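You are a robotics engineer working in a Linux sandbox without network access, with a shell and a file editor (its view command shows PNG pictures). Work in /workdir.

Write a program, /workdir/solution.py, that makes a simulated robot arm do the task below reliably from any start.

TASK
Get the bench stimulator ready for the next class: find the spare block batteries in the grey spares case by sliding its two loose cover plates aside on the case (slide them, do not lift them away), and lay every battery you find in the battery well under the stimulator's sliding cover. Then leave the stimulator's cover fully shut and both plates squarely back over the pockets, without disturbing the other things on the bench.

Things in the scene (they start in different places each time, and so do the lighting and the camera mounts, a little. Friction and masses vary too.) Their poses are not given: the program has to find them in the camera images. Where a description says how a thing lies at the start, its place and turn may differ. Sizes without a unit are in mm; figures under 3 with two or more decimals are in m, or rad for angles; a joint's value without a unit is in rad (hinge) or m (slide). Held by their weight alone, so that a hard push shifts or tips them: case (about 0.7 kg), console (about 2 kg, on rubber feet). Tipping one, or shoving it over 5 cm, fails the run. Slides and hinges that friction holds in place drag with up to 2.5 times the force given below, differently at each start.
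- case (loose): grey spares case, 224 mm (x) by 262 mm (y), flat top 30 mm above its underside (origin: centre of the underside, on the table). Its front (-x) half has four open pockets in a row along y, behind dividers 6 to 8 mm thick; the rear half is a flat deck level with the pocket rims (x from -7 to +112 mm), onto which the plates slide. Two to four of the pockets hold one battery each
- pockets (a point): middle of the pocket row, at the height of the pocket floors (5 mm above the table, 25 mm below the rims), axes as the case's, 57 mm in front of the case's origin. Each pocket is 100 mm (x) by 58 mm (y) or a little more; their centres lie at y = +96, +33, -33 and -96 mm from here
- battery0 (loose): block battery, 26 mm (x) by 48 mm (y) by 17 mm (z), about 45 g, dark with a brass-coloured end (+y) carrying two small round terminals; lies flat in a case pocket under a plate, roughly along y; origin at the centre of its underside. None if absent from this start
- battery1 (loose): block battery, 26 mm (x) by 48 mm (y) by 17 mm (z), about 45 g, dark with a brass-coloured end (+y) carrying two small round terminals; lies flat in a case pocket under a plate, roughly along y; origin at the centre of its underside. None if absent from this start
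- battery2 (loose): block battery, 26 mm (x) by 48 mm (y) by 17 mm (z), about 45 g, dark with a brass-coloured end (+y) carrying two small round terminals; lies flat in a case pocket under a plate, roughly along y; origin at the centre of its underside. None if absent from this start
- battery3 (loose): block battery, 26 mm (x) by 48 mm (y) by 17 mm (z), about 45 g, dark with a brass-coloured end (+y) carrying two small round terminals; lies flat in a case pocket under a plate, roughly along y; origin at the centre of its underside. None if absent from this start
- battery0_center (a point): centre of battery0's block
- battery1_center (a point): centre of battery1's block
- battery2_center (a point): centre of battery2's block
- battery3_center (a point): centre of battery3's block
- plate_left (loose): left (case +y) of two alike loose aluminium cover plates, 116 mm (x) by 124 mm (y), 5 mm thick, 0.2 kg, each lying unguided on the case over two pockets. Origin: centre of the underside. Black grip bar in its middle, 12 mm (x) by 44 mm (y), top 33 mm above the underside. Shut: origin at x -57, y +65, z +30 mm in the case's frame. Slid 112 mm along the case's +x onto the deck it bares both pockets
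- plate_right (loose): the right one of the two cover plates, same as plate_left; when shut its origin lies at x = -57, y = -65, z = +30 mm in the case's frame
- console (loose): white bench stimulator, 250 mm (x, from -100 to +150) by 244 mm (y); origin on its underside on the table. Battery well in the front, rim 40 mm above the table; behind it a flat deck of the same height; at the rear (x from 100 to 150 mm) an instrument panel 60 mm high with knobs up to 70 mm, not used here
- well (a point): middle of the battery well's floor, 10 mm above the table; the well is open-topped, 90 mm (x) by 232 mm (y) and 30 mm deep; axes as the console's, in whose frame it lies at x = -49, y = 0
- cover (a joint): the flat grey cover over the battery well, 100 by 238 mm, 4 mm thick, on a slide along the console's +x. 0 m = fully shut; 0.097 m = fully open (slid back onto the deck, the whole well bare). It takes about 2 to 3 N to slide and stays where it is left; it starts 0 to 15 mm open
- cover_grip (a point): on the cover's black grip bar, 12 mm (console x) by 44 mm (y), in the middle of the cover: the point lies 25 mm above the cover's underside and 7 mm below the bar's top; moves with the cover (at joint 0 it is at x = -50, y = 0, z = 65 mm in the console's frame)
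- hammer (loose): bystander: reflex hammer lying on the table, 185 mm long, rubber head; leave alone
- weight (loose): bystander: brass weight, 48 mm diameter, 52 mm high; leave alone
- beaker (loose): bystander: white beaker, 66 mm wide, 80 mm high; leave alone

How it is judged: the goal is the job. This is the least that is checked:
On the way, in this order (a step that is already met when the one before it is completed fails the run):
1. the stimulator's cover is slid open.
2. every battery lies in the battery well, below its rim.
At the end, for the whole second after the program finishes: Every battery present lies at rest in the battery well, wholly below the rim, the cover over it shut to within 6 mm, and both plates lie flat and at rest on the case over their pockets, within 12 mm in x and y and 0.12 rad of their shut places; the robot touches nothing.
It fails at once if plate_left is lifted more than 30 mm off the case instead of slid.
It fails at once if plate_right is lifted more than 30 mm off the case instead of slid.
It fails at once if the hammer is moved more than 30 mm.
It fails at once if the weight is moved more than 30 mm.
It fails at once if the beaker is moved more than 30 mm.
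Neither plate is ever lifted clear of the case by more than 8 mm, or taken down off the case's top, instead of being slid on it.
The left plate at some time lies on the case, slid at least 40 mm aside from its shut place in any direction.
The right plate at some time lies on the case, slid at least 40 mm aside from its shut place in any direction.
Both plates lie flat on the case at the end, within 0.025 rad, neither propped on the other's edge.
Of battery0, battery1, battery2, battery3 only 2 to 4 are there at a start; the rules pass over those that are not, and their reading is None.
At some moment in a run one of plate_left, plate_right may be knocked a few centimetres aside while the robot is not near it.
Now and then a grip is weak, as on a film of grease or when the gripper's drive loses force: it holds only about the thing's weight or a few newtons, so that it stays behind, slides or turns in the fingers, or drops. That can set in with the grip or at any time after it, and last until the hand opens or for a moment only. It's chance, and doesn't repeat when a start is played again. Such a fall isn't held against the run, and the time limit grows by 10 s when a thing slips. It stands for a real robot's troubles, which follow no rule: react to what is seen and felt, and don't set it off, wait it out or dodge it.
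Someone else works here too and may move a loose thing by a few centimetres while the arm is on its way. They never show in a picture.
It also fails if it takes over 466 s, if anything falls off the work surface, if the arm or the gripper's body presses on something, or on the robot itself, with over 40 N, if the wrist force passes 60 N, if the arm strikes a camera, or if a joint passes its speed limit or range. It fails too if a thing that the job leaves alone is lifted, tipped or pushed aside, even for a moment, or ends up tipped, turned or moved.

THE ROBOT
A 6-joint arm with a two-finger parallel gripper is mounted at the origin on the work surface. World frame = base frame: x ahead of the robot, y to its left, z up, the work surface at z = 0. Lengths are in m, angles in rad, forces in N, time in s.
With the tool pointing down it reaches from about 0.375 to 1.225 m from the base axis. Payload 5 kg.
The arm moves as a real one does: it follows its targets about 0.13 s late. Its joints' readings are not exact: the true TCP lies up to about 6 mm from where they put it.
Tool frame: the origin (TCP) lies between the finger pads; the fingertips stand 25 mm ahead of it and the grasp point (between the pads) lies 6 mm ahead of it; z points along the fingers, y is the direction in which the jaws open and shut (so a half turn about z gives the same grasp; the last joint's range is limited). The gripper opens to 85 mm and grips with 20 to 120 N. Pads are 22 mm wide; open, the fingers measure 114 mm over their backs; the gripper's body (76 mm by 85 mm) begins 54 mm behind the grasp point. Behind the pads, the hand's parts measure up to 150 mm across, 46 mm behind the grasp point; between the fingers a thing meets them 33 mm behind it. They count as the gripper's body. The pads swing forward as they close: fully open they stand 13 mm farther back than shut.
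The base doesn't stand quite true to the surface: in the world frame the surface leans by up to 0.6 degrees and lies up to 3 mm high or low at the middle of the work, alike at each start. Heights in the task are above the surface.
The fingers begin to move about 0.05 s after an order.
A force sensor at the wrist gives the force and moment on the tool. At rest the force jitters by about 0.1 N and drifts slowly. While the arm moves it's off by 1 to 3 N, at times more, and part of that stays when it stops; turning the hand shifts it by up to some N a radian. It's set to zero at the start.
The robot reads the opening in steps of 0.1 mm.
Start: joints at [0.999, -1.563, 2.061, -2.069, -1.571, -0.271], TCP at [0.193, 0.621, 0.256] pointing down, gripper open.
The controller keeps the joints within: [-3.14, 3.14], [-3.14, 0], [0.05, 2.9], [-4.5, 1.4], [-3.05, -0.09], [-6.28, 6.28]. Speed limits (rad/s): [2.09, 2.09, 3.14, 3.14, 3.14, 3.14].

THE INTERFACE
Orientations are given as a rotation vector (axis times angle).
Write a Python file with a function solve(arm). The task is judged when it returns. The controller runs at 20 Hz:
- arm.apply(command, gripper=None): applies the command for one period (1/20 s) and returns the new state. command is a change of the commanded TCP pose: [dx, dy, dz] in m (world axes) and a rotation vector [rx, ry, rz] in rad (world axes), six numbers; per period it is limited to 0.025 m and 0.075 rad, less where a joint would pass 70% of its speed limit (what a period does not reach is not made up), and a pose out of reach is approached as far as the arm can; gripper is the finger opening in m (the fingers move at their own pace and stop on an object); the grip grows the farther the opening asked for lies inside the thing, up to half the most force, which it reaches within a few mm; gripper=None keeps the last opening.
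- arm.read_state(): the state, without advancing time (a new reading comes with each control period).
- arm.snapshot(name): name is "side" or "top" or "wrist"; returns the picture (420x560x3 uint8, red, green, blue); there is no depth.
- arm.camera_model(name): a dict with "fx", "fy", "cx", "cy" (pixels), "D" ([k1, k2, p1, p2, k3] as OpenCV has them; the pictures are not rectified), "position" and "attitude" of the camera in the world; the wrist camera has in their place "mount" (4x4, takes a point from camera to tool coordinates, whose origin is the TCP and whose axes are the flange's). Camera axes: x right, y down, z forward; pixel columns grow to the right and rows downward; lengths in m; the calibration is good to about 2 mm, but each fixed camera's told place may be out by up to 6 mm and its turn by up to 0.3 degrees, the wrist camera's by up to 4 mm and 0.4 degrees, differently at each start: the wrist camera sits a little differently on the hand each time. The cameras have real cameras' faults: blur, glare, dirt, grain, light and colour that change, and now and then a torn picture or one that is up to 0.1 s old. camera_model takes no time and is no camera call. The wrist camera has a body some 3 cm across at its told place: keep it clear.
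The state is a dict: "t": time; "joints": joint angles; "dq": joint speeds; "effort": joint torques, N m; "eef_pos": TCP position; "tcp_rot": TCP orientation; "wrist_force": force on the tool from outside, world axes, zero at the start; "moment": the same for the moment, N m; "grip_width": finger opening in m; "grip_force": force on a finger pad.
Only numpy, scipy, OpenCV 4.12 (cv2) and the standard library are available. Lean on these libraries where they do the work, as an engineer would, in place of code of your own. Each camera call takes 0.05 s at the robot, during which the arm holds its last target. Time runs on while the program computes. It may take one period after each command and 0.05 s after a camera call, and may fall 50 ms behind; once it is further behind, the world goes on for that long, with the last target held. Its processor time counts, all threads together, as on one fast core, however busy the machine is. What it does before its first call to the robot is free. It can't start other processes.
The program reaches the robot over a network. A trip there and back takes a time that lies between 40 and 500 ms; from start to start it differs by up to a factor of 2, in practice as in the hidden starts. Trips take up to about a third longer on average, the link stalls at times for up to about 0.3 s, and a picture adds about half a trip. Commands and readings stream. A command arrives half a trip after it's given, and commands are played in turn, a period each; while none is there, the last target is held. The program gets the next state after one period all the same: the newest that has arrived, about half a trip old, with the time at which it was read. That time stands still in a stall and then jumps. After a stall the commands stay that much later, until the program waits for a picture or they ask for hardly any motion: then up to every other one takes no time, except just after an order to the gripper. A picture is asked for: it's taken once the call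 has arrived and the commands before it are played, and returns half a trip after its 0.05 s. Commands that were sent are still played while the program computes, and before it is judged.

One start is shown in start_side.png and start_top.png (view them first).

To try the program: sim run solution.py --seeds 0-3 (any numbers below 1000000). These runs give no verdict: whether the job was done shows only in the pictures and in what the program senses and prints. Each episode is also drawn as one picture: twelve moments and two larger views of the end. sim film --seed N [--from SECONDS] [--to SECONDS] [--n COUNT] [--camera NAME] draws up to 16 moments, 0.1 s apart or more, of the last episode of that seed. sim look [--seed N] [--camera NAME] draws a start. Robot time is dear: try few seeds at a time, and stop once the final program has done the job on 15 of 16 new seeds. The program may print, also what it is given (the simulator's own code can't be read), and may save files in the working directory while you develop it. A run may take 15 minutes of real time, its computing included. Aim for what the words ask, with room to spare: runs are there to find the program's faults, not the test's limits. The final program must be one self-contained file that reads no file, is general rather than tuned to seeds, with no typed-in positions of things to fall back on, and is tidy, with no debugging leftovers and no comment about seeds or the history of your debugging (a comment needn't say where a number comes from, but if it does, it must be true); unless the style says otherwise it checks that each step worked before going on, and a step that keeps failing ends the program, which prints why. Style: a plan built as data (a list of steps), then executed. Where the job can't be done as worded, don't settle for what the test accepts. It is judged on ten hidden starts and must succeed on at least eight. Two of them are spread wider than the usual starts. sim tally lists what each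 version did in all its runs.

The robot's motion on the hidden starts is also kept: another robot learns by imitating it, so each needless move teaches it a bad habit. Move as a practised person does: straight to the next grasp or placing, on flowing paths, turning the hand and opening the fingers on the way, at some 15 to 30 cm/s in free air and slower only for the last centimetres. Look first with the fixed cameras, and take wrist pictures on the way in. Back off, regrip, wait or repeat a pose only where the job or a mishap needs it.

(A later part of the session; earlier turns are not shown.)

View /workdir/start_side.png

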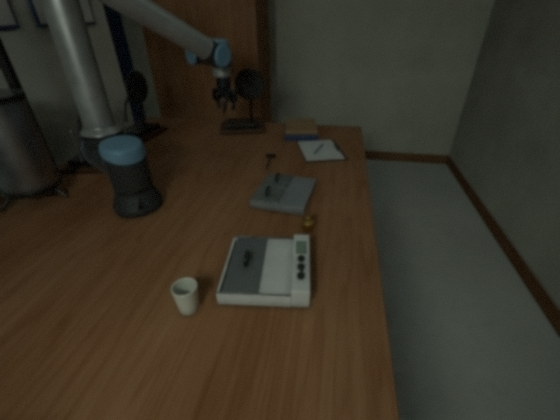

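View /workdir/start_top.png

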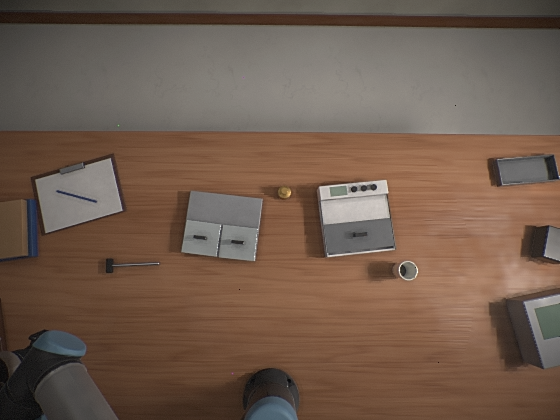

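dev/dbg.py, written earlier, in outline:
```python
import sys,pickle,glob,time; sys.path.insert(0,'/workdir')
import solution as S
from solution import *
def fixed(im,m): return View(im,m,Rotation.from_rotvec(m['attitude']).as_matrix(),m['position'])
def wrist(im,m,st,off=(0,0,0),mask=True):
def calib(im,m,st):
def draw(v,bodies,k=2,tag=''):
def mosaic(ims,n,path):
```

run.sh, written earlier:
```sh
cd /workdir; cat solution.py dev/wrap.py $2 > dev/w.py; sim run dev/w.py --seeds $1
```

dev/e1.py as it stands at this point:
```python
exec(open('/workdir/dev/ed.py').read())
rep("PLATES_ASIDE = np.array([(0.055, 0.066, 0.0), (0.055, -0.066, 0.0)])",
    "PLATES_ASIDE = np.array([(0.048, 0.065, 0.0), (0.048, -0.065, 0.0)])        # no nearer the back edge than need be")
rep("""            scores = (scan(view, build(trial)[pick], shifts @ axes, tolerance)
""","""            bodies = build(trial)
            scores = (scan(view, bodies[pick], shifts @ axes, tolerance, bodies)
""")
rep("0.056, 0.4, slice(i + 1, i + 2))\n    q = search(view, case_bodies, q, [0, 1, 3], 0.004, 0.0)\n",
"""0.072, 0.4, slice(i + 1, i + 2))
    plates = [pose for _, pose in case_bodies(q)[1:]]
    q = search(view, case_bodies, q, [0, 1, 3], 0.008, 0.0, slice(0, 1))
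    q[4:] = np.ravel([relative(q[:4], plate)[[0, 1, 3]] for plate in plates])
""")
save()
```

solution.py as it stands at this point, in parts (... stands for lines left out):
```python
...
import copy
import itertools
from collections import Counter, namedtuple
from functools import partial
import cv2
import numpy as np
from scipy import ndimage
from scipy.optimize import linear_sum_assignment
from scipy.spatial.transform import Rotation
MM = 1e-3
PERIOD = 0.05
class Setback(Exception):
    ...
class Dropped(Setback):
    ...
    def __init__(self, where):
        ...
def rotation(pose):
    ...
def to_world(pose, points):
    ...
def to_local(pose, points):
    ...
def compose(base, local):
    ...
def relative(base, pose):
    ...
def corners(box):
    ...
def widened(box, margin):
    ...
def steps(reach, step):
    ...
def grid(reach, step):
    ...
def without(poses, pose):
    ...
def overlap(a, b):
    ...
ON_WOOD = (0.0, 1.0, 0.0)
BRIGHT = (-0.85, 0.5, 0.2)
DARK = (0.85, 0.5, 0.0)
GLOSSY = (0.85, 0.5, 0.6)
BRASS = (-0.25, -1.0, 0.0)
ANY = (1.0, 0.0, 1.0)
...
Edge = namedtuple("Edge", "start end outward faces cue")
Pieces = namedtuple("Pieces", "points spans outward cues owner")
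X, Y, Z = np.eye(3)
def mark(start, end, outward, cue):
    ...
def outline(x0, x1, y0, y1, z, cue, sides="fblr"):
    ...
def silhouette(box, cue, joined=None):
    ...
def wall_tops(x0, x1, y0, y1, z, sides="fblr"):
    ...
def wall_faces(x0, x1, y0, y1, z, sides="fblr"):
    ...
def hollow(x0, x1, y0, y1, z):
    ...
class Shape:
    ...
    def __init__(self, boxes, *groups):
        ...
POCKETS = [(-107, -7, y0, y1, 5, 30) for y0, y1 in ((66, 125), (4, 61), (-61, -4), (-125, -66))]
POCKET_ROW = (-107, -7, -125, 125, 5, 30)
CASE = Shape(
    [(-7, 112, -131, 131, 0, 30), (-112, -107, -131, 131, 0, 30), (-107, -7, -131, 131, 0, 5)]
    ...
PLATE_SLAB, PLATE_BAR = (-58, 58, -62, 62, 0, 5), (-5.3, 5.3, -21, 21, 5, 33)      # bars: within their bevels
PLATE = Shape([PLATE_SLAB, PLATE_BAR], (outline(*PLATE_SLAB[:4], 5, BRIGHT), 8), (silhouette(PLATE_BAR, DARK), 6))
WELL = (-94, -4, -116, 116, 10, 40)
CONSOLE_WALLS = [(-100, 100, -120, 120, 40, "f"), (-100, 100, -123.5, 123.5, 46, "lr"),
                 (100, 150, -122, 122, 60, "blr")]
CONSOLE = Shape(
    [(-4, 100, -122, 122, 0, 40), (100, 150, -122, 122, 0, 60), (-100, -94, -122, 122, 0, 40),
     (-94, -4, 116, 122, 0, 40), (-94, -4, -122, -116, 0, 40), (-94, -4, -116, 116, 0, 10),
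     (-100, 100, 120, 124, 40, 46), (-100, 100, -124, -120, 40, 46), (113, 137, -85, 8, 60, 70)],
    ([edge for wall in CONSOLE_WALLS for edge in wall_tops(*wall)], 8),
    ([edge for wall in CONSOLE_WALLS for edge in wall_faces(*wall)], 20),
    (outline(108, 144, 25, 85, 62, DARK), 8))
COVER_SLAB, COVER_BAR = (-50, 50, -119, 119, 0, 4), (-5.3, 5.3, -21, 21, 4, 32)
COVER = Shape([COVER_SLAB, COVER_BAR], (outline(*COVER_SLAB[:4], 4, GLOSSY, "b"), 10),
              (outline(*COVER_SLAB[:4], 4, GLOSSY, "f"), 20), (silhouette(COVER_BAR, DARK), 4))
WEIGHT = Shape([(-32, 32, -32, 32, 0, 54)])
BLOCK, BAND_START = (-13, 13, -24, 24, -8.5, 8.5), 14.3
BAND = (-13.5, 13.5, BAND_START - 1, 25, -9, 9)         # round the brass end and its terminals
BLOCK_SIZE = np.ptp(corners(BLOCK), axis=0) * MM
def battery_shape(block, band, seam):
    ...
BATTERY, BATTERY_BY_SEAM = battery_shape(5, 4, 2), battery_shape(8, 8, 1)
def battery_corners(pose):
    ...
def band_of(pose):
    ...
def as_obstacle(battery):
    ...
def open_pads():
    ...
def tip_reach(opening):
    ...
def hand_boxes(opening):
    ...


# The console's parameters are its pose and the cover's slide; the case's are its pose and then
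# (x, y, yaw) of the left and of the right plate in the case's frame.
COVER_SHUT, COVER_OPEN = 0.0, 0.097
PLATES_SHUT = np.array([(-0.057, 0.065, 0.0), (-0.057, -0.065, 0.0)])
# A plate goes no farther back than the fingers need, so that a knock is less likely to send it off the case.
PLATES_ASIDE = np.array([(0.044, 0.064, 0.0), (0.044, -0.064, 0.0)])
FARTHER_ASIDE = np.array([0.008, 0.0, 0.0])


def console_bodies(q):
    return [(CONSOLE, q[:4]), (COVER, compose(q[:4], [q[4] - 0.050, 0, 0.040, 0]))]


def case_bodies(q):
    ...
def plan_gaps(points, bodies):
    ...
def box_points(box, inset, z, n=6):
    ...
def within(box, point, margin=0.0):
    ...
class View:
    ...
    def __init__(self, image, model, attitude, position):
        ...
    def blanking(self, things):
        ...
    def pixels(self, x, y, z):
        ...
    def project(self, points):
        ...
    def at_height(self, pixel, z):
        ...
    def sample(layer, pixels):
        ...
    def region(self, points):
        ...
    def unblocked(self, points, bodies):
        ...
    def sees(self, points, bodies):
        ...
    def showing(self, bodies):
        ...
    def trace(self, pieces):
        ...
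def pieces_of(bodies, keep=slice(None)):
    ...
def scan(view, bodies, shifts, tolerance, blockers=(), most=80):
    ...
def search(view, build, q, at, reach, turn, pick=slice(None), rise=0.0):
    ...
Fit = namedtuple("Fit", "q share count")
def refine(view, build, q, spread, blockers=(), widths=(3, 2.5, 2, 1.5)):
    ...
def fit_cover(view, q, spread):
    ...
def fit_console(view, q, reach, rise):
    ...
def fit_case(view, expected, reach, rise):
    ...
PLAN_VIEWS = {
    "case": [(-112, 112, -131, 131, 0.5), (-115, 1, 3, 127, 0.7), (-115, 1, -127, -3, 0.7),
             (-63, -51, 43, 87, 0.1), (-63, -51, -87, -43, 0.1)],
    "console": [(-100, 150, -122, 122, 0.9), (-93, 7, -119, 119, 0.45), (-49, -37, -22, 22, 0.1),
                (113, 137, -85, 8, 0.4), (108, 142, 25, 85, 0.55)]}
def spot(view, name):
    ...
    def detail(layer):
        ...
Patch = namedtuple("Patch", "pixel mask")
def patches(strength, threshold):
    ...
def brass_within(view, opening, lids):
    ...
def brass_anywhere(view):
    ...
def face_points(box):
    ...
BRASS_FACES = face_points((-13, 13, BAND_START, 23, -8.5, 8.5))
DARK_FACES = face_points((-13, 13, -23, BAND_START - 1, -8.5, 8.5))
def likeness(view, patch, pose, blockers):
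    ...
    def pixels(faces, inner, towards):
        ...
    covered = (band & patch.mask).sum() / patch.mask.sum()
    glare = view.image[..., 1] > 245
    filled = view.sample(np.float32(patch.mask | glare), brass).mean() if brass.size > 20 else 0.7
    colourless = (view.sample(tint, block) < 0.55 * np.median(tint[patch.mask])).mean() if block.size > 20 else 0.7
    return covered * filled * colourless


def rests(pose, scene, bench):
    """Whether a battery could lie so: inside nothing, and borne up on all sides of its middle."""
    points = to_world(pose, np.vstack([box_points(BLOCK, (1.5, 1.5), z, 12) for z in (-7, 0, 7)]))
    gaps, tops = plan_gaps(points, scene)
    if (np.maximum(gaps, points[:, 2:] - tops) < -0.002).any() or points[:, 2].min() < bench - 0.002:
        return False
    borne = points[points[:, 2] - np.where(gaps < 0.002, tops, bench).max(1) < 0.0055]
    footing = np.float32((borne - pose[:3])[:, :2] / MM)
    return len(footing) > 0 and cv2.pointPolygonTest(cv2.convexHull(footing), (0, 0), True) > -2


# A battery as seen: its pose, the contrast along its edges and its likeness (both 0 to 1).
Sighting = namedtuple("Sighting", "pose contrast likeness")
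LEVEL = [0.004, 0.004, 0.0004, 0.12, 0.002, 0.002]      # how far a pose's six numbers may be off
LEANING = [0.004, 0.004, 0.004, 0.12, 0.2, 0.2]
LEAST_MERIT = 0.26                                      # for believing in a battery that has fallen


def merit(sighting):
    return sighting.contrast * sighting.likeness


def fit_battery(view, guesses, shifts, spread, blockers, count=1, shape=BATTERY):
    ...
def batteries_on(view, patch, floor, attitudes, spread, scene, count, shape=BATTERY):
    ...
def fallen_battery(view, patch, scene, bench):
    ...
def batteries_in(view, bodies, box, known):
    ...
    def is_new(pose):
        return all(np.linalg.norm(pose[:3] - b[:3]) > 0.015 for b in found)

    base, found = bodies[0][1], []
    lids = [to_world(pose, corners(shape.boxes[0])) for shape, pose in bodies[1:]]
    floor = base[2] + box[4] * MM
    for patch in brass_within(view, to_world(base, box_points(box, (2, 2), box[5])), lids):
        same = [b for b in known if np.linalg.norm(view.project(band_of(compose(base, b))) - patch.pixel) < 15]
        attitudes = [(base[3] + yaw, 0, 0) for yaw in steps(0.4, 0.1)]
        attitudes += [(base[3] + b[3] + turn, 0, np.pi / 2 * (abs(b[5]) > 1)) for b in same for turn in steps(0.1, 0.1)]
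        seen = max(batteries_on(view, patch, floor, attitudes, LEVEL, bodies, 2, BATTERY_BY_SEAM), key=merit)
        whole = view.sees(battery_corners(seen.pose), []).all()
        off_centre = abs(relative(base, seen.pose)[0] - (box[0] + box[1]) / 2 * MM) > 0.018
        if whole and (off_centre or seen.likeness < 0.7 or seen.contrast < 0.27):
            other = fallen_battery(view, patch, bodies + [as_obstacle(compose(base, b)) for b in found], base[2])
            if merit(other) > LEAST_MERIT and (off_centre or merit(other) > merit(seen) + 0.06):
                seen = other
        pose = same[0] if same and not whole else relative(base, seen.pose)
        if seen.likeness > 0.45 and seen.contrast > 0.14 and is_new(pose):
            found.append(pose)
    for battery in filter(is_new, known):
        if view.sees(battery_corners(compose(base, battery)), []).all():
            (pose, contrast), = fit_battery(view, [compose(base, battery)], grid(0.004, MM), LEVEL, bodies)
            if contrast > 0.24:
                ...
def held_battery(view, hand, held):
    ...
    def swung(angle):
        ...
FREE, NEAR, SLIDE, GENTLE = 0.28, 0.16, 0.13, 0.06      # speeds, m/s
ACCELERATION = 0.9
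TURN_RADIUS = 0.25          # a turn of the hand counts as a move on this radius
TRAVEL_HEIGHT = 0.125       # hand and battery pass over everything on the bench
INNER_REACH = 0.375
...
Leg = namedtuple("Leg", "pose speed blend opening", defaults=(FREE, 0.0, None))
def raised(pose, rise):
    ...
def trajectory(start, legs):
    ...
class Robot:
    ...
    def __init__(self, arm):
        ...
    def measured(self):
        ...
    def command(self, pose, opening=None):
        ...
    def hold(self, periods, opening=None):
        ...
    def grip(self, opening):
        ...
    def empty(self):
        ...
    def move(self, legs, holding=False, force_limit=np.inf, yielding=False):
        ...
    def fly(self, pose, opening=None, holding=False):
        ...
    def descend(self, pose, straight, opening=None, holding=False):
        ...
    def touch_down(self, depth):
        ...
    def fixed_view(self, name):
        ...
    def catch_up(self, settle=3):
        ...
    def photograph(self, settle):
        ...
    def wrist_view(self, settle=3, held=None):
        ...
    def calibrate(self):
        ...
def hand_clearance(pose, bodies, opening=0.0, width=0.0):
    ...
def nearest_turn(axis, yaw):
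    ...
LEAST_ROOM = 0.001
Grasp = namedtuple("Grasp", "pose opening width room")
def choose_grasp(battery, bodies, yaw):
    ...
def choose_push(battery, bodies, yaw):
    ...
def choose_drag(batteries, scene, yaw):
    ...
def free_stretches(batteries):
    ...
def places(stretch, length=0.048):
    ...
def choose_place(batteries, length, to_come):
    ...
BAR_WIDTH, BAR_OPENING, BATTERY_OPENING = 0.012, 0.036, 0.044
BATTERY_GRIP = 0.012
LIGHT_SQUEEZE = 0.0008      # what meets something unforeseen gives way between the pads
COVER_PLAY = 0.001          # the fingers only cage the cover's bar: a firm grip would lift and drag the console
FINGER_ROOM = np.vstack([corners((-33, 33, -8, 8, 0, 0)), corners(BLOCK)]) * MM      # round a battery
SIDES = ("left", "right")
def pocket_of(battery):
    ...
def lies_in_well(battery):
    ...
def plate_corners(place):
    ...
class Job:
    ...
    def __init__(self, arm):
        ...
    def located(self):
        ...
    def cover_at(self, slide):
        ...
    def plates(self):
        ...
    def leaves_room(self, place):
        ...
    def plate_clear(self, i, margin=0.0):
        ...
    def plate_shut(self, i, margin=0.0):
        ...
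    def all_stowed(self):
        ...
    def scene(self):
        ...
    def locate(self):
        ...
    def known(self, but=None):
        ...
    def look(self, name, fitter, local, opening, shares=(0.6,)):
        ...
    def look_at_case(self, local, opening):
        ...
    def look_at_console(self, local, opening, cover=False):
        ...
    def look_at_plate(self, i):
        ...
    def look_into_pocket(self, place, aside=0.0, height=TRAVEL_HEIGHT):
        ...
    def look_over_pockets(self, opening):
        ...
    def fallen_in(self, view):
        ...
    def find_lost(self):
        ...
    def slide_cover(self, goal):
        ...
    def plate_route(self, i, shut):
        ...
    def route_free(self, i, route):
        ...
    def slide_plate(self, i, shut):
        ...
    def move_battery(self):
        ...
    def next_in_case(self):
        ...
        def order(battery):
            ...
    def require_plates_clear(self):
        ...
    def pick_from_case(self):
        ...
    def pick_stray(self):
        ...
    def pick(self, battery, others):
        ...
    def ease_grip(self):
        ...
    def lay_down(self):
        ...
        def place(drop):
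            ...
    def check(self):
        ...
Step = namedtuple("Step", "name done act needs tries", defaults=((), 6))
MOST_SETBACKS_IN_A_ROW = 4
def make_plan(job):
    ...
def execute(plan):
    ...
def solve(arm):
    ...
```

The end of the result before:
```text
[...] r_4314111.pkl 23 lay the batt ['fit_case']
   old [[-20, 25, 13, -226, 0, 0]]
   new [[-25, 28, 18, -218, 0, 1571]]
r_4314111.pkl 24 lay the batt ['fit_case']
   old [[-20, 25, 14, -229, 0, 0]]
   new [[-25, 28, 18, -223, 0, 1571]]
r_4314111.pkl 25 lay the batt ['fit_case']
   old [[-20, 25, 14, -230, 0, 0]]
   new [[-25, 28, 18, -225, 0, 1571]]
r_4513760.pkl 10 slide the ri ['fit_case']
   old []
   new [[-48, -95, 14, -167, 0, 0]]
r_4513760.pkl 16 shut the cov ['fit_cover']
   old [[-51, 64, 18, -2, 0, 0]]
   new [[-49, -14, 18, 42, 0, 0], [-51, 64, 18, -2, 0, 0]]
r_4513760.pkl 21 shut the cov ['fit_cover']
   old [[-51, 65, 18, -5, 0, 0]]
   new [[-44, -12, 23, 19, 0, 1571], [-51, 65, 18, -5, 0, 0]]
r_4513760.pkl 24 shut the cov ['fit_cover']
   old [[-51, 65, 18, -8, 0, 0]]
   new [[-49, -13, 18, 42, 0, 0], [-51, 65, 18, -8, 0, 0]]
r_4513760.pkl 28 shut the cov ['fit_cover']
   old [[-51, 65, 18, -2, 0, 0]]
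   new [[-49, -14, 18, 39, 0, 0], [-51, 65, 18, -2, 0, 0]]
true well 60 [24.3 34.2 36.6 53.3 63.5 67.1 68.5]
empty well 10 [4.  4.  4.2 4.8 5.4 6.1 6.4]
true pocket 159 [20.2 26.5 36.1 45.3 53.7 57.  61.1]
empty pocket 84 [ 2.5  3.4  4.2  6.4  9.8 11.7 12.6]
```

```bash
cd /workdir && cat > dev/e17.py <<'E'
exec(open('/workdir/dev/ed.py').read())
between("def rests(","# A battery as seen",'''def rests(pose, scene, bench):
    """Whether a battery could lie so: its core inside nothing, and borne up on all sides of its middle."""
    core = to_world(pose, np.vstack([box_points(BLOCK, (3.5, 3.5), z, 12) for z in (-5, 0, 5)]))
    gaps, tops = plan_gaps(core, scene)
    if (np.maximum(gaps, core[:, 2:] - tops) < 0).any() or core[:, 2].min() < bench:
        return False
    borne = core[core[:, 2] - np.where(gaps < 0.004, tops, bench).max(1) < 0.0075]
    footing = np.float32((borne - pose[:3])[:, :2] / MM)
    return len(footing) > 0 and cv2.pointPolygonTest(cv2.convexHull(footing), (0, 0), True) > -3


''')
between("        if whole and (off_centre","        pose = same[0]",'''        in_wall = off_centre and not rests(seen.pose, bodies, base[2])
        if whole and (in_wall or seen.likeness < 0.7 or seen.contrast < 0.27):
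            other = fallen_battery(view, patch, bodies + [as_obstacle(compose(base, b)) for b in found], base[2])
            if merit(other) > LEAST_MERIT and (in_wall or merit(other) > merit(seen) + 0.06):
                seen = other
''')
rep("if contrast > 0.24:","if contrast > 0.18:")
save()
E
python3 dev/e17.py; for k in 0 1 2 3; do OMP_NUM_THREADS=1 python3 dev/t21.py $k > /tmp/o$k 2>&1 & done; wait; cat /tmp/o[0-3] | grep -v spread | cut -c1-170
```

```text
r_4314111.pkl 11 slide the le ['fit_case']
   old [[-23, 25, 14, -169, 0, 0], [-57, 33, 13, 75, 0, 0]]
   new [[-25, 28, 18, -172, 0, 1571], [-57, 33, 13, 75, 0, 0]]
r_4314111.pkl 17 lay the batt ['fit_case']
   old [[-15, 25, 13, -97, 0, 0], [-70, 33, 13, 55, 0, 0]]
   new [[-12, 25, 13, -116, 0, 0], [-70, 33, 13, 55, 0, 0], [-22, 69, 43, 2835, 0, 1571]]
r_4314111.pkl 18 lay the batt ['fit_case']
   old [[-15, 25, 13, -113, 0, 0], [-69, 33, 13, 60, 0, 0]]
   new [[-27, 29, 18, -318, 0, 1571], [-69, 33, 13, 60, 0, 0]]
r_4314111.pkl 22 lay the batt ['fit_case']
   old [[-20, 26, 14, -206, 0, 0]]
   new [[-25, 28, 18, -205, 0, 1571]]
r_4314111.pkl 23 lay the batt ['fit_case']
   old [[-20, 25, 13, -226, 0, 0]]
   new [[-25, 28, 18, -218, 0, 1571]]
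r_4314111.pkl 24 lay the batt ['fit_case']
   old [[-20, 25, 14, -229, 0, 0]]
   new [[-25, 28, 18, -223, 0, 1571]]
r_4314111.pkl 25 lay the batt ['fit_case']
   old [[-20, 25, 14, -230, 0, 0]]
   new [[-25, 28, 18, -225, 0, 1571]]
r_4564713.pkl 8 lay the batt ['fallen_battery']
   old [[550, 84, 32, 1457, -620, 7]]
   new [[550, 84, 27, 1476, -556, 31]]
r_4513760.pkl 10 slide the ri ['fit_case']
   old []
   new [[-48, -95, 14, -167, 0, 0]]
r_4513760.pkl 16 shut the cov ['fit_cover']
   old [[-51, 64, 18, -2, 0, 0]]
   new [[-49, -14, 18, 42, 0, 0], [-51, 64, 18, -2, 0, 0]]
r_4513760.pkl 21 shut the cov ['fit_cover']
   old [[-51, 65, 18, -5, 0, 0]]
   new [[-44, -12, 23, 19, 0, 1571], [-51, 65, 18, -5, 0, 0]]
r_4513760.pkl 24 shut the cov ['fit_cover']
   old [[-51, 65, 18, -8, 0, 0]]
   new [[-49, -13, 18, 42, 0, 0], [-51, 65, 18, -8, 0, 0]]
r_4513760.pkl 28 shut the cov ['fit_cover']
   old [[-51, 65, 18, -2, 0, 0]]
   new [[-49, -14, 18, 39, 0, 0], [-51, 65, 18, -2, 0, 0]]
```

```bash
cd /workdir && cat > dev/e18.py <<'E'
exec(open('/workdir/dev/ed.py').read())
rep("""            if merit(other) > LEAST_MERIT and (in_wall or merit(other) > merit(seen) + 0.06):
""","""            if merit(other) > max(LEAST_MERIT, merit(seen) + (-0.06 if in_wall else 0.06)):
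""")
rep("""            found.append(pose)
    for battery in filter""","""            found.append(pose)
            known = without(known, same[0]) if same else known
    for battery in filter""")
save()
E
python3 dev/e18.py; for k in 0 1 2 3; do OMP_NUM_THREADS=1 python3 dev/t21.py $k > /tmp/o$k 2>&1 & done; wait; cat /tmp/o[0-3] | grep -v spread | grep -A2 4314111 | cut -c1-170; bash dev/run.sh 28 dev/stay.py; bash dev/run.sh 31,32 dev/drop.py
```

```text
r_4314111.pkl 18 lay the batt ['fit_case']
   old [[-15, 25, 13, -113, 0, 0], [-69, 33, 13, 60, 0, 0]]
   new [[-27, 29, 18, -318, 0, 1571], [-69, 33, 13, 60, 0, 0]]
r_4314111.pkl 22 lay the batt ['fit_case']
   old [[-20, 26, 14, -206, 0, 0]]
   new [[-25, 28, 18, -205, 0, 1571]]
r_4314111.pkl 23 lay the batt ['fit_case']
   old [[-20, 25, 13, -226, 0, 0]]
   new [[-25, 28, 18, -218, 0, 1571]]
r_4314111.pkl 24 lay the batt ['fit_case']
   old [[-20, 25, 14, -229, 0, 0]]
   new [[-25, 28, 18, -223, 0, 1571]]
r_4314111.pkl 25 lay the batt ['fit_case']
   old [[-20, 25, 14, -230, 0, 0]]
   new [[-25, 28, 18, -225, 0, 1571]]
seed 28: ran (85.43 s, 8.18 s of it while the program computed)
  peaks (forces smoothed over 0.04 s; joint_speed as a share of its limit): {'wrist_N': 9.96, 'joint_speed': 0.36}; upsets: ['plate_right knocked at 34.6 s']
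  printed:
    0.0 key 4513760
    23.6 Setback in 'lay the batteries in the well': a plate is in the way.
    33.0 INJECT
    34.1 Setback in 'lay the batteries in the well': the fingers lost their hold.
    36.1 Setback in 'lay the batteries in the well': a plate is in the way.
    83.6 Done: 2 batteries in the well, the cover and both plates shut.
    83.6 cover -0.0 plates [-1.4 -0.3 10.   0.1 -0.2  8.5] well [[-51, 64, 18, 31], [-49, -15, 18, 7]]
seed 28 drawn, picture: /workdir/pics/film_40_28.png
1 run
seed 31: ran (157.47 s, 26.72 s of it while the program computed)
  peaks (forces smoothed over 0.04 s; joint_speed as a share of its limit): {'wrist_N': 14.28, 'joint_speed': 0.36}; upsets: ['console was moved 18 mm at 3.5 s', 'plate_right knocked at 35.6 s']
  printed:
    0.0 key 4314111
    24.6 Setback in 'lay the batteries in the well': a plate is in the way.
    33.2 INJECT drop near [ 498.7 -210.7  131.4   43.2]
    34.4 Setback in 'lay the batteries in the well': the fingers lost their hold.
    36.5 Setback in 'lay the batteries in the well': a plate is in the way.
    56.5 A battery is hemmed in and is drawn clear.
    78.5 INJECT drop near [504.1   5.5 133.1 -11.8]
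    79.6 Setback in 'lay the batteries in the well': the fingers lost their hold.
    86.7 Setback in 'lay the batteries in the well': the fallen battery is not where it was.
    105.6 A battery is hemmed in and is drawn clear.
    124.6 INJECT drop near [508.5 -65.7 137.5 -24.2]
    125.8 Setback in 'lay the batteries in the well': the fingers lost their hold.
    155.8 Done: 3 batteries in the well, the cover and both plates shut.
    155.8 cover -0.3 plates [-0.8  1.9  4.  -0.2  2.1 -2.3] well [[-49, 68, 18, 40], [-49, -2, 18, 50], [-49, -71, 18, 23]]
seed 32: ran (116.83 s, 14.49 s of it while the program computed)
  peaks (forces smoothed over 0.04 s; joint_speed as a share of its limit): {'wrist_N': 16.33, 'joint_speed': 0.35}; upsets: ['plate_right knocked at 30.2 s']
  printed:
    0.0 key 4453246
    20.5 Setback in 'lay the batteries in the well': a plate is in the way.
    28.7 INJECT drop near [ 476.8 -145.6   71.5 -186. ]
    30.0 Setback in 'lay the batteries in the well': the fingers lost their hold.
    32.2 Setback in 'lay the batteries in the well': a plate is in the way.
    39.7 Setback in 'lay the batteries in the well': a plate is in the way.
    55.0 A battery is hemmed in and is drawn clear.
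    72.7 INJECT drop near [507.3  27.4 131.3 -52. ]
    74.4 Setback in 'lay the batteries in the well': the fingers lost their hold.
    115.1 Done: 2 batteries in the well, the cover and both plates shut.
    115.1 cover 0.1 plates [-0.9  1.1  1.5  0.6  1.2  0.8] well [[-50, 60, 18, -23], [-49, -16, 23, 1684]]
seed 31 drawn, picture: /workdir/pics/film_42_31.png
seed 32 drawn, picture: /workdir/pics/film_42_32.png
2 run
```

```bash
cd /workdir && python3 - <<'E'
import sys; sys.path.insert(0,'/workdir/dev')
from dbg import *
for key,t0,t1 in (('4453246',15,72),('4314111',78,100)):
  R=load(key)
  for i,p in enumerate(R['pics']):
    if t0<p['st']['t']<t1:
      f=dict(p['fits']); q=f['fit_case'][0] if 'fit_case' in f else p['case']
      print(i,'%.1f'%p['st']['t'],p['tag'][:22],np.round(q[4:]*1e3).astype(int),[(n[:4],np.round(relative(q[:4],r[0])*1e3).astype(int).tolist(),round(float(r[1]*r[2]),2)) for n,r in p['fits'] if n in('battery_at','fallen_battery') and r[0] is not None])
E
```

```text
5 16.0 slide the right plate  [ 44  63  -6 -52 -66  -1] []
6 20.5 lay the batteries in t [ 44  63  -6  42 -65  -5] [('batt', [-47, -35, 13, -141, 0, 0], 0.44), ('batt', [-64, 94, 14, 32, 0, 0], 0.47)]
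7 22.5 slide the right plate  [ 45  63  -8  42 -65  -5] [('batt', [-48, -35, 13, -138, 0, 0], 0.5)]
8 26.6 lay the batteries in t [ 44  63 -11  52 -64  -8] [('batt', [-47, -35, 13, -127, 0, 0], 0.44), ('batt', [-64, 94, 14, 34, 0, 0], 0.42)]
9 32.2 lay the batteries in t [ 44  65 -24  18 -59 -37] [('batt', [-35, -31, 13, 247, 0, 0], 0.08), ('fall', [-42, -13, 59, -1164, -1571, 0], 0.13), ('batt', [-64, 94, 14, 44, 0, 0], 0.43)]
10 34.7 slide the right plate  [ 44  65 -28  18 -59 -32] [('batt', [-35, -31, 13, 264, 0, 0], 0.06), ('fall', [-46, -9, 54, -1609, -1571, 0], 0.18)]
11 39.7 lay the batteries in t [ 44  65 -24  43 -64  -2] [('batt', [-34, -34, 13, -129, 0, 0], 0.48), ('batt', [-64, 94, 14, 44, 0, 0], 0.46)]
12 41.7 slide the right plate  [ 44  65 -24  43 -64  -5] [('batt', [-35, -34, 13, -97, 0, 0], 0.5)]
13 46.2 lay the batteries in t [ 44  65 -27  52 -63   0] [('batt', [-64, 94, 13, 36, 0, 0], 0.45), ('batt', [-35, -34, 13, -130, 0, 0], 0.42)]
14 50.5 lay the batteries in t [ 44  65 -27  52 -64   0] []
15 55.0 lay the batteries in t [ 44  65 -26  52 -64  -9] [('batt', [-34, -34, 13, -132, 0, 0], 0.41)]
16 59.6 lay the batteries in t [ 44  65 -26  52 -64  -9] []
17 64.6 lay the batteries in t [ 44  65 -26  52 -64  -9] []
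18 68.4 lay the batteries in t [ 44  65 -26  52 -64  -8] [('batt', [-55, -35, 13, -138, 0, 0], 0.43)]
19 69.7 lay the batteries in t [ 44  65 -28  52 -64 -11] [('batt', [-55, -35, 13, -117, 0, 0], 0.41)]
19 81.9 lay the batteries in t [ 54  64  -4  90 -64   9] [('fall', [-51, 281, 10, 46, 0, 0], 0.27), ('fall', [-22, 110, 38, 218, 0, 0], 0.06), ('fall', [20, 384, 74, -3216, -1571, 0], 0.01)]
20 86.7 lay the batteries in t [ 54  64  -4  90 -64   9] [('fall', [-50, 282, 10, -5, 0, 0], 0.25), ('fall', [142, 241, 26, -2424, 1571, 0], 0.1), ('fall', [47, 396, 56, 2881, 0, 0], 0.0)]
21 90.3 lay the batteries in t [ 54  64  -4  90 -64   9] [('fall', [-50, 282, 10, 1, 0, 0], 0.3), ('fall', [-35, 123, 54, -3155, -1571, 0], 0.03)]
22 93.2 lay the batteries in t [ 54  64  -4  90 -64   9] [('fall', [181, 231, 69, 1769, 0, 1571], 0.09), ('fall', [-50, 282, 10, -20, 0, 0], 0.27), ('fall', [142, 241, 26, -2610, 1571, 0], 0.1), ('fall', [30, 383, 74, -3224, -1571, 0], 0.01)]
```

```bash
cd /workdir && cat > dev/e19.py <<'E'
exec(open('/workdir/dev/ed.py').read())
rep("[(0.044, 0.064, 0.0), (0.044, -0.064, 0.0)]","[(0.046, 0.064, 0.0), (0.046, -0.064, 0.0)]")
rep("FARTHER_ASIDE = np.array([0.008, 0.0, 0.0])","FARTHER_ASIDE = np.array([0.006, 0.0, 0.0])")
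rep("LEAST_MERIT = 0.26","LEAST_MERIT = 0.23")
save()
E
python3 dev/e19.py; python3 - <<'E'
import ast,re
src=open('/workdir/solution.py').read(); t=ast.parse(src)
names=[n.name for n in ast.walk(t) if isinstance(n,(ast.FunctionDef,ast.ClassDef))]+[x.id for n in t.body if isinstance(n,ast.Assign) for tg in n.targets for x in ast.walk(tg) if isinstance(x,ast.Name)]+[a.asname or a.name for n in t.body if isinstance(n,(ast.Import,ast.ImportFrom)) for a in n.names]
print([n for n in set(names) if len(re.findall(r'\b'+n+r'\b',src))<2], max(map(len,src.splitlines())), len(src.splitlines()))
print(re.findall(r'.*(?:seed|debug|open\().*',src))
E
sed -n 1,260p solution.py
```

```text
[] 120 1456
[]
"""Moves the spare batteries from the case into the stimulator's well and shuts everything again.

Things are found by laying the edges of their known shapes on the pictures: first roughly with a
fixed camera, then with the wrist camera just before each grasp or placing. The job is a list of
steps (make_plan), each with a goal that is tested against what was seen and felt (execute).

A pose is (x, y, z, yaw); a battery's pose has a pitch and a roll as well. The hand always points
down: its pose has x along the jaws' travel and y towards the wrist camera.
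"""
import copy
import itertools
from collections import Counter, namedtuple
from functools import partial

import cv2
import numpy as np
from scipy import ndimage
from scipy.optimize import linear_sum_assignment
from scipy.spatial.transform import Rotation

MM = 1e-3
PERIOD = 0.05


class Setback(Exception):
    """Something did not work this time."""


class Dropped(Setback):
    """The fingers turned out to be empty when the hand was at `where`."""

    def __init__(self, where):
        super().__init__("the fingers lost their hold")
        self.where = where


# ---------------------------------------------------------------------------------- geometry

def rotation(pose):
    c, s = np.cos(pose[3]), np.sin(pose[3])
    turn = np.array([[c, -s, 0.0], [s, c, 0.0], [0.0, 0.0, 1.0]])
    if len(pose) == 4:
        return turn
    (cp, cr), (sp, sr) = np.cos(pose[4:]), np.sin(pose[4:])
    return turn @ np.array([[cr, 0.0, sr], [sp * sr, cp, -sp * cr], [-cp * sr, sp, cp * cr]])


def to_world(pose, points):
    return np.asarray(points, float) @ rotation(pose).T + pose[:3]


def to_local(pose, points):
    return (np.asarray(points, float) - pose[:3]) @ rotation(pose)


def compose(base, local):
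    """The pose `local`, given in the upright frame `base`, in the world."""
    return np.array([*to_world(base, local[:3]), base[3] + local[3], *local[4:]])


def relative(base, pose):
    return np.array([*to_local(base, pose[:3]), pose[3] - base[3], *pose[4:]])


def corners(box):
    """Corners of a box (x0, x1, y0, y1, z0, z1)."""
    return np.array(list(itertools.product(box[0:2], box[2:4], box[4:6])), float)


def widened(box, margin):
    """Corners, in metres, of a box given in millimetres, with a margin all round."""
    return corners(np.add(box, [-margin, margin] * 3)) * MM


def steps(reach, step):
    return np.arange(-round(reach / step), round(reach / step) + 1) * step


def grid(reach, step):
    """Level points spread over a disc."""
    return np.array([(x, y, 0.0) for x, y in itertools.product(steps(reach, step), repeat=2)
                     if np.hypot(x, y) <= 1.05 * reach])


def without(poses, pose):
    return [other for other in poses if other is not pose]


def overlap(a, b):
    """Area, in square millimetres, that the convex hulls of two sets of points share in plan."""
    a, b = (cv2.convexHull(np.float32(p[:, :2] / MM)) for p in (a, b))
    return cv2.intersectConvexConvex(a, b)[0]


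# ------------------------------------------------------------------------ the things' shapes

# How an edge shows: the change of (brightness, warmth of colour) on crossing it outwards, and how
# much the opposite change counts.
ON_WOOD = (0.0, 1.0, 0.0)
BRIGHT = (-0.85, 0.5, 0.2)
DARK = (0.85, 0.5, 0.0)
GLOSSY = (0.85, 0.5, 0.6)
BRASS = (-0.25, -1.0, 0.0)
ANY = (1.0, 0.0, 1.0)

# An edge shows when just one of its two `faces` looks towards the camera.
Edge = namedtuple("Edge", "start end outward faces cue")
Pieces = namedtuple("Pieces", "points spans outward cues owner")
X, Y, Z = np.eye(3)


def mark(start, end, outward, cue):
    return Edge(start, end, outward, (Z, -Z), cue)


def outline(x0, x1, y0, y1, z, cue, sides="fblr"):
    """The front, back, left and right edges of a level rectangle."""
    edges = {"f": ((x0, y0, z), (x0, y1, z), -X), "b": ((x1, y0, z), (x1, y1, z), X),
             "l": ((x0, y1, z), (x1, y1, z), Y), "r": ((x0, y0, z), (x1, y0, z), -Y)}
    return [mark(*edges[side], cue) for side in sides]


def silhouette(box, cue, joined=None):
    """A box's edges, of which only those on its silhouette show, less those of the face `joined`."""
    points = corners(box)
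    sides = np.sign(points - points.mean(0))
    edges = []
    for i, j in itertools.combinations(range(8), 2):
        faces = [np.eye(3)[k] * sides[i, k] for k in range(3) if sides[i, k] == sides[j, k]]
        if len(faces) == 2 and (joined is None or max(f @ joined for f in faces) < 1):
            edges.append(Edge(points[i], points[j], faces[0] + faces[1], faces, cue))
    return edges


def wall_tops(x0, x1, y0, y1, z, sides="fblr"):
    """Walls on the bench that look away from the camera: the wood begins at their top edge."""
    return [edge._replace(faces=(Z, edge.outward)) for edge in outline(x0, x1, y0, y1, z, ON_WOOD, sides)]


def wall_faces(x0, x1, y0, y1, z, sides="fblr"):
    """Walls on the bench that look towards the camera: the wood begins at their foot."""
    return ([edge._replace(faces=(Z, -edge.outward)) for edge in outline(x0, x1, y0, y1, z, ANY, sides)]
            + [edge._replace(faces=(-Z, edge.outward)) for edge in outline(x0, x1, y0, y1, 0, ON_WOOD, sides)])


def hollow(x0, x1, y0, y1, z):
    """The rim of an opening: dark within where its wall shows, of any shade where the floor does."""
    return [edge._replace(faces=(Z, side * edge.outward), cue=cue)
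            for edge in outline(x0, x1, y0, y1, z, None) for side, cue in ((1, DARK), (-1, ANY))]


class Shape:
    """Solid boxes, and groups (edges, length) of edges cut into pieces of about that length.

    All is given in millimetres. Every piece has the same say in a fit, so telling edges are cut finer.
    """

    def __init__(self, boxes, *groups):
        self.boxes = np.array(boxes, float).reshape(-1, 6) * MM
        rows = []
        for edges, length in groups:
            for edge in edges:
                start, run = np.array(edge.start) * MM, np.subtract(edge.end, edge.start) * MM
                n = max(1, round(np.linalg.norm(run) / MM / length))
                rows += [(start + run * (i + 0.5) / n, run / n / 2, edge.outward, edge.faces, edge.cue)
                         for i in range(n)]
        if rows:
            self.points, self.spans, self.outward, self.faces, self.cues = map(np.array, zip(*rows))


POCKETS = [(-107, -7, y0, y1, 5, 30) for y0, y1 in ((66, 125), (4, 61), (-61, -4), (-125, -66))]
POCKET_ROW = (-107, -7, -125, 125, 5, 30)
CASE = Shape(
    [(-7, 112, -131, 131, 0, 30), (-112, -107, -131, 131, 0, 30), (-107, -7, -131, 131, 0, 5)]
    + [(-107, -7, y0, y1, 0, 30) for y0, y1 in ((125, 131), (61, 66), (-4, 4), (-66, -61), (-131, -125))],
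    (wall_tops(-112, 112, -131, 131, 30), 6), (wall_faces(-112, 112, -131, 131, 30), 20),
    ([edge for pocket in POCKETS for edge in hollow(*pocket[:4], 30)], 8))
PLATE_SLAB, PLATE_BAR = (-58, 58, -62, 62, 0, 5), (-5.3, 5.3, -21, 21, 5, 33)      # bars: within their bevels
PLATE = Shape([PLATE_SLAB, PLATE_BAR], (outline(*PLATE_SLAB[:4], 5, BRIGHT), 8), (silhouette(PLATE_BAR, DARK), 6))
WELL = (-94, -4, -116, 116, 10, 40)
CONSOLE_WALLS = [(-100, 100, -120, 120, 40, "f"), (-100, 100, -123.5, 123.5, 46, "lr"),
                 (100, 150, -122, 122, 60, "blr")]
CONSOLE = Shape(
    [(-4, 100, -122, 122, 0, 40), (100, 150, -122, 122, 0, 60), (-100, -94, -122, 122, 0, 40),
     (-94, -4, 116, 122, 0, 40), (-94, -4, -122, -116, 0, 40), (-94, -4, -116, 116, 0, 10),
     (-100, 100, 120, 124, 40, 46), (-100, 100, -124, -120, 40, 46), (113, 137, -85, 8, 60, 70)],
    ([edge for wall in CONSOLE_WALLS for edge in wall_tops(*wall)], 8),
    ([edge for wall in CONSOLE_WALLS for edge in wall_faces(*wall)], 20),
    (outline(108, 144, 25, 85, 62, DARK), 8))
COVER_SLAB, COVER_BAR = (-50, 50, -119, 119, 0, 4), (-5.3, 5.3, -21, 21, 4, 32)
COVER = Shape([COVER_SLAB, COVER_BAR], (outline(*COVER_SLAB[:4], 4, GLOSSY, "b"), 10),
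              (outline(*COVER_SLAB[:4], 4, GLOSSY, "f"), 20), (silhouette(COVER_BAR, DARK), 4))
WEIGHT = Shape([(-32, 32, -32, 32, 0, 54)])
BLOCK, BAND_START = (-13, 13, -24, 24, -8.5, 8.5), 14.3
BAND = (-13.5, 13.5, BAND_START - 1, 25, -9, 9)         # round the brass end and its terminals
BLOCK_SIZE = np.ptp(corners(BLOCK), axis=0) * MM


def battery_shape(block, band, seam):
    """A battery whose block, brass band and the seam between them are cut into pieces of these lengths."""
    return Shape(
        [(-12.7, 12.7, -23, 23, -8.3, 8.3)],
        (silhouette((-12.7, 12.7, -23, BAND_START, -8.3, 8.3), GLOSSY, joined=Y), block),
        (silhouette((-12.7, 12.7, BAND_START, 23, -8.3, 8.3), BRASS, joined=-Y), band),
        ([mark((-12.7, BAND_START, z), (12.7, BAND_START, z), -Y, BRASS) for z in (-8.3, 8.3)], seam),
        ([mark((x, BAND_START, -8.3), (x, BAND_START, 8.3), -Y, BRASS) for x in (-12.7, 12.7)], 1.5 * seam))


# The whole outline tells how a battery lies; once that is known, the sharp seam tells its turn best.
BATTERY, BATTERY_BY_SEAM = battery_shape(5, 4, 2), battery_shape(8, 8, 1)


def battery_corners(pose):
    return to_world(pose, corners(BLOCK) * MM)


def band_of(pose):
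    """The point at which the brass end of a battery seems to be when seen from above."""
    return to_world(pose, 0.019 * Y) + 0.006 * Z


def as_obstacle(battery):
    """The upright box round a battery, as a body."""
    points = to_local(battery[:4], battery_corners(battery)) / MM
    return Shape([np.stack([points.min(0), points.max(0)], 1).ravel()]), battery[:4]


def open_pads():
    """The edges of the fully open pads that the wrist camera sees, in the hand's frame."""
    edges = []
    for x, back in ((-42.8, 18), (42.8, 28)):
        side = np.sign(x)
        edges += [mark((x, 10.1, -10.8), (x, -10.1, -10.8), -side * X, GLOSSY),
                  mark((x, -10.1, -10.8), (x, -10.1, back - 10.8), -side * X, GLOSSY),
                  mark((x, 10.1, -10.8), (x + 7 * side, 10.1, -10.8), Y, GLOSSY),
                  mark((x + 2.4 * side, 10.1, -7.8), (x + 2.4 * side, 10.1, 24), side * X, GLOSSY),
                  mark((x + 2 * side, 10.1, 24.3), (x + 7.5 * side, 10.1, 24.3), Y, GLOSSY)]
    return Shape([], (edges, 3.5))


def tip_reach(opening):
    """How far the fingertips stand below the TCP."""
    return np.interp(opening / MM, [0, 30, 50, 70, 85], [25, 23.8, 21.2, 16.7, 12]) * MM


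def hand_boxes(opening):
    """Boxes, in the hand's frame, round the parts of the hand that the wrist camera sees."""
    w, tip = opening / 2 / MM, -tip_reach(opening) / MM
    boxes = [(-46, 46, -33, 33, 67, 80)]
    for s in (-1, 1):
        boxes += [(s * (w - 1.5), s * (w + 16), -12, 12, tip, tip + 50),
                  (s * (w + 12), s * (0.6 * w + 52), -13, 13, tip + 44, 80),
                  (s * (w - 9), s * (w + 12), -19, 19, tip + 62, 80)]
    return np.array(boxes) * MM


# The console's parameters are its pose and the cover's slide; the case's are its pose and then
# (x, y, yaw) of the left and of the right plate in the case's frame.
COVER_SHUT, COVER_OPEN = 0.0, 0.097
PLATES_SHUT = np.array([(-0.057, 0.065, 0.0), (-0.057, -0.065, 0.0)])
```

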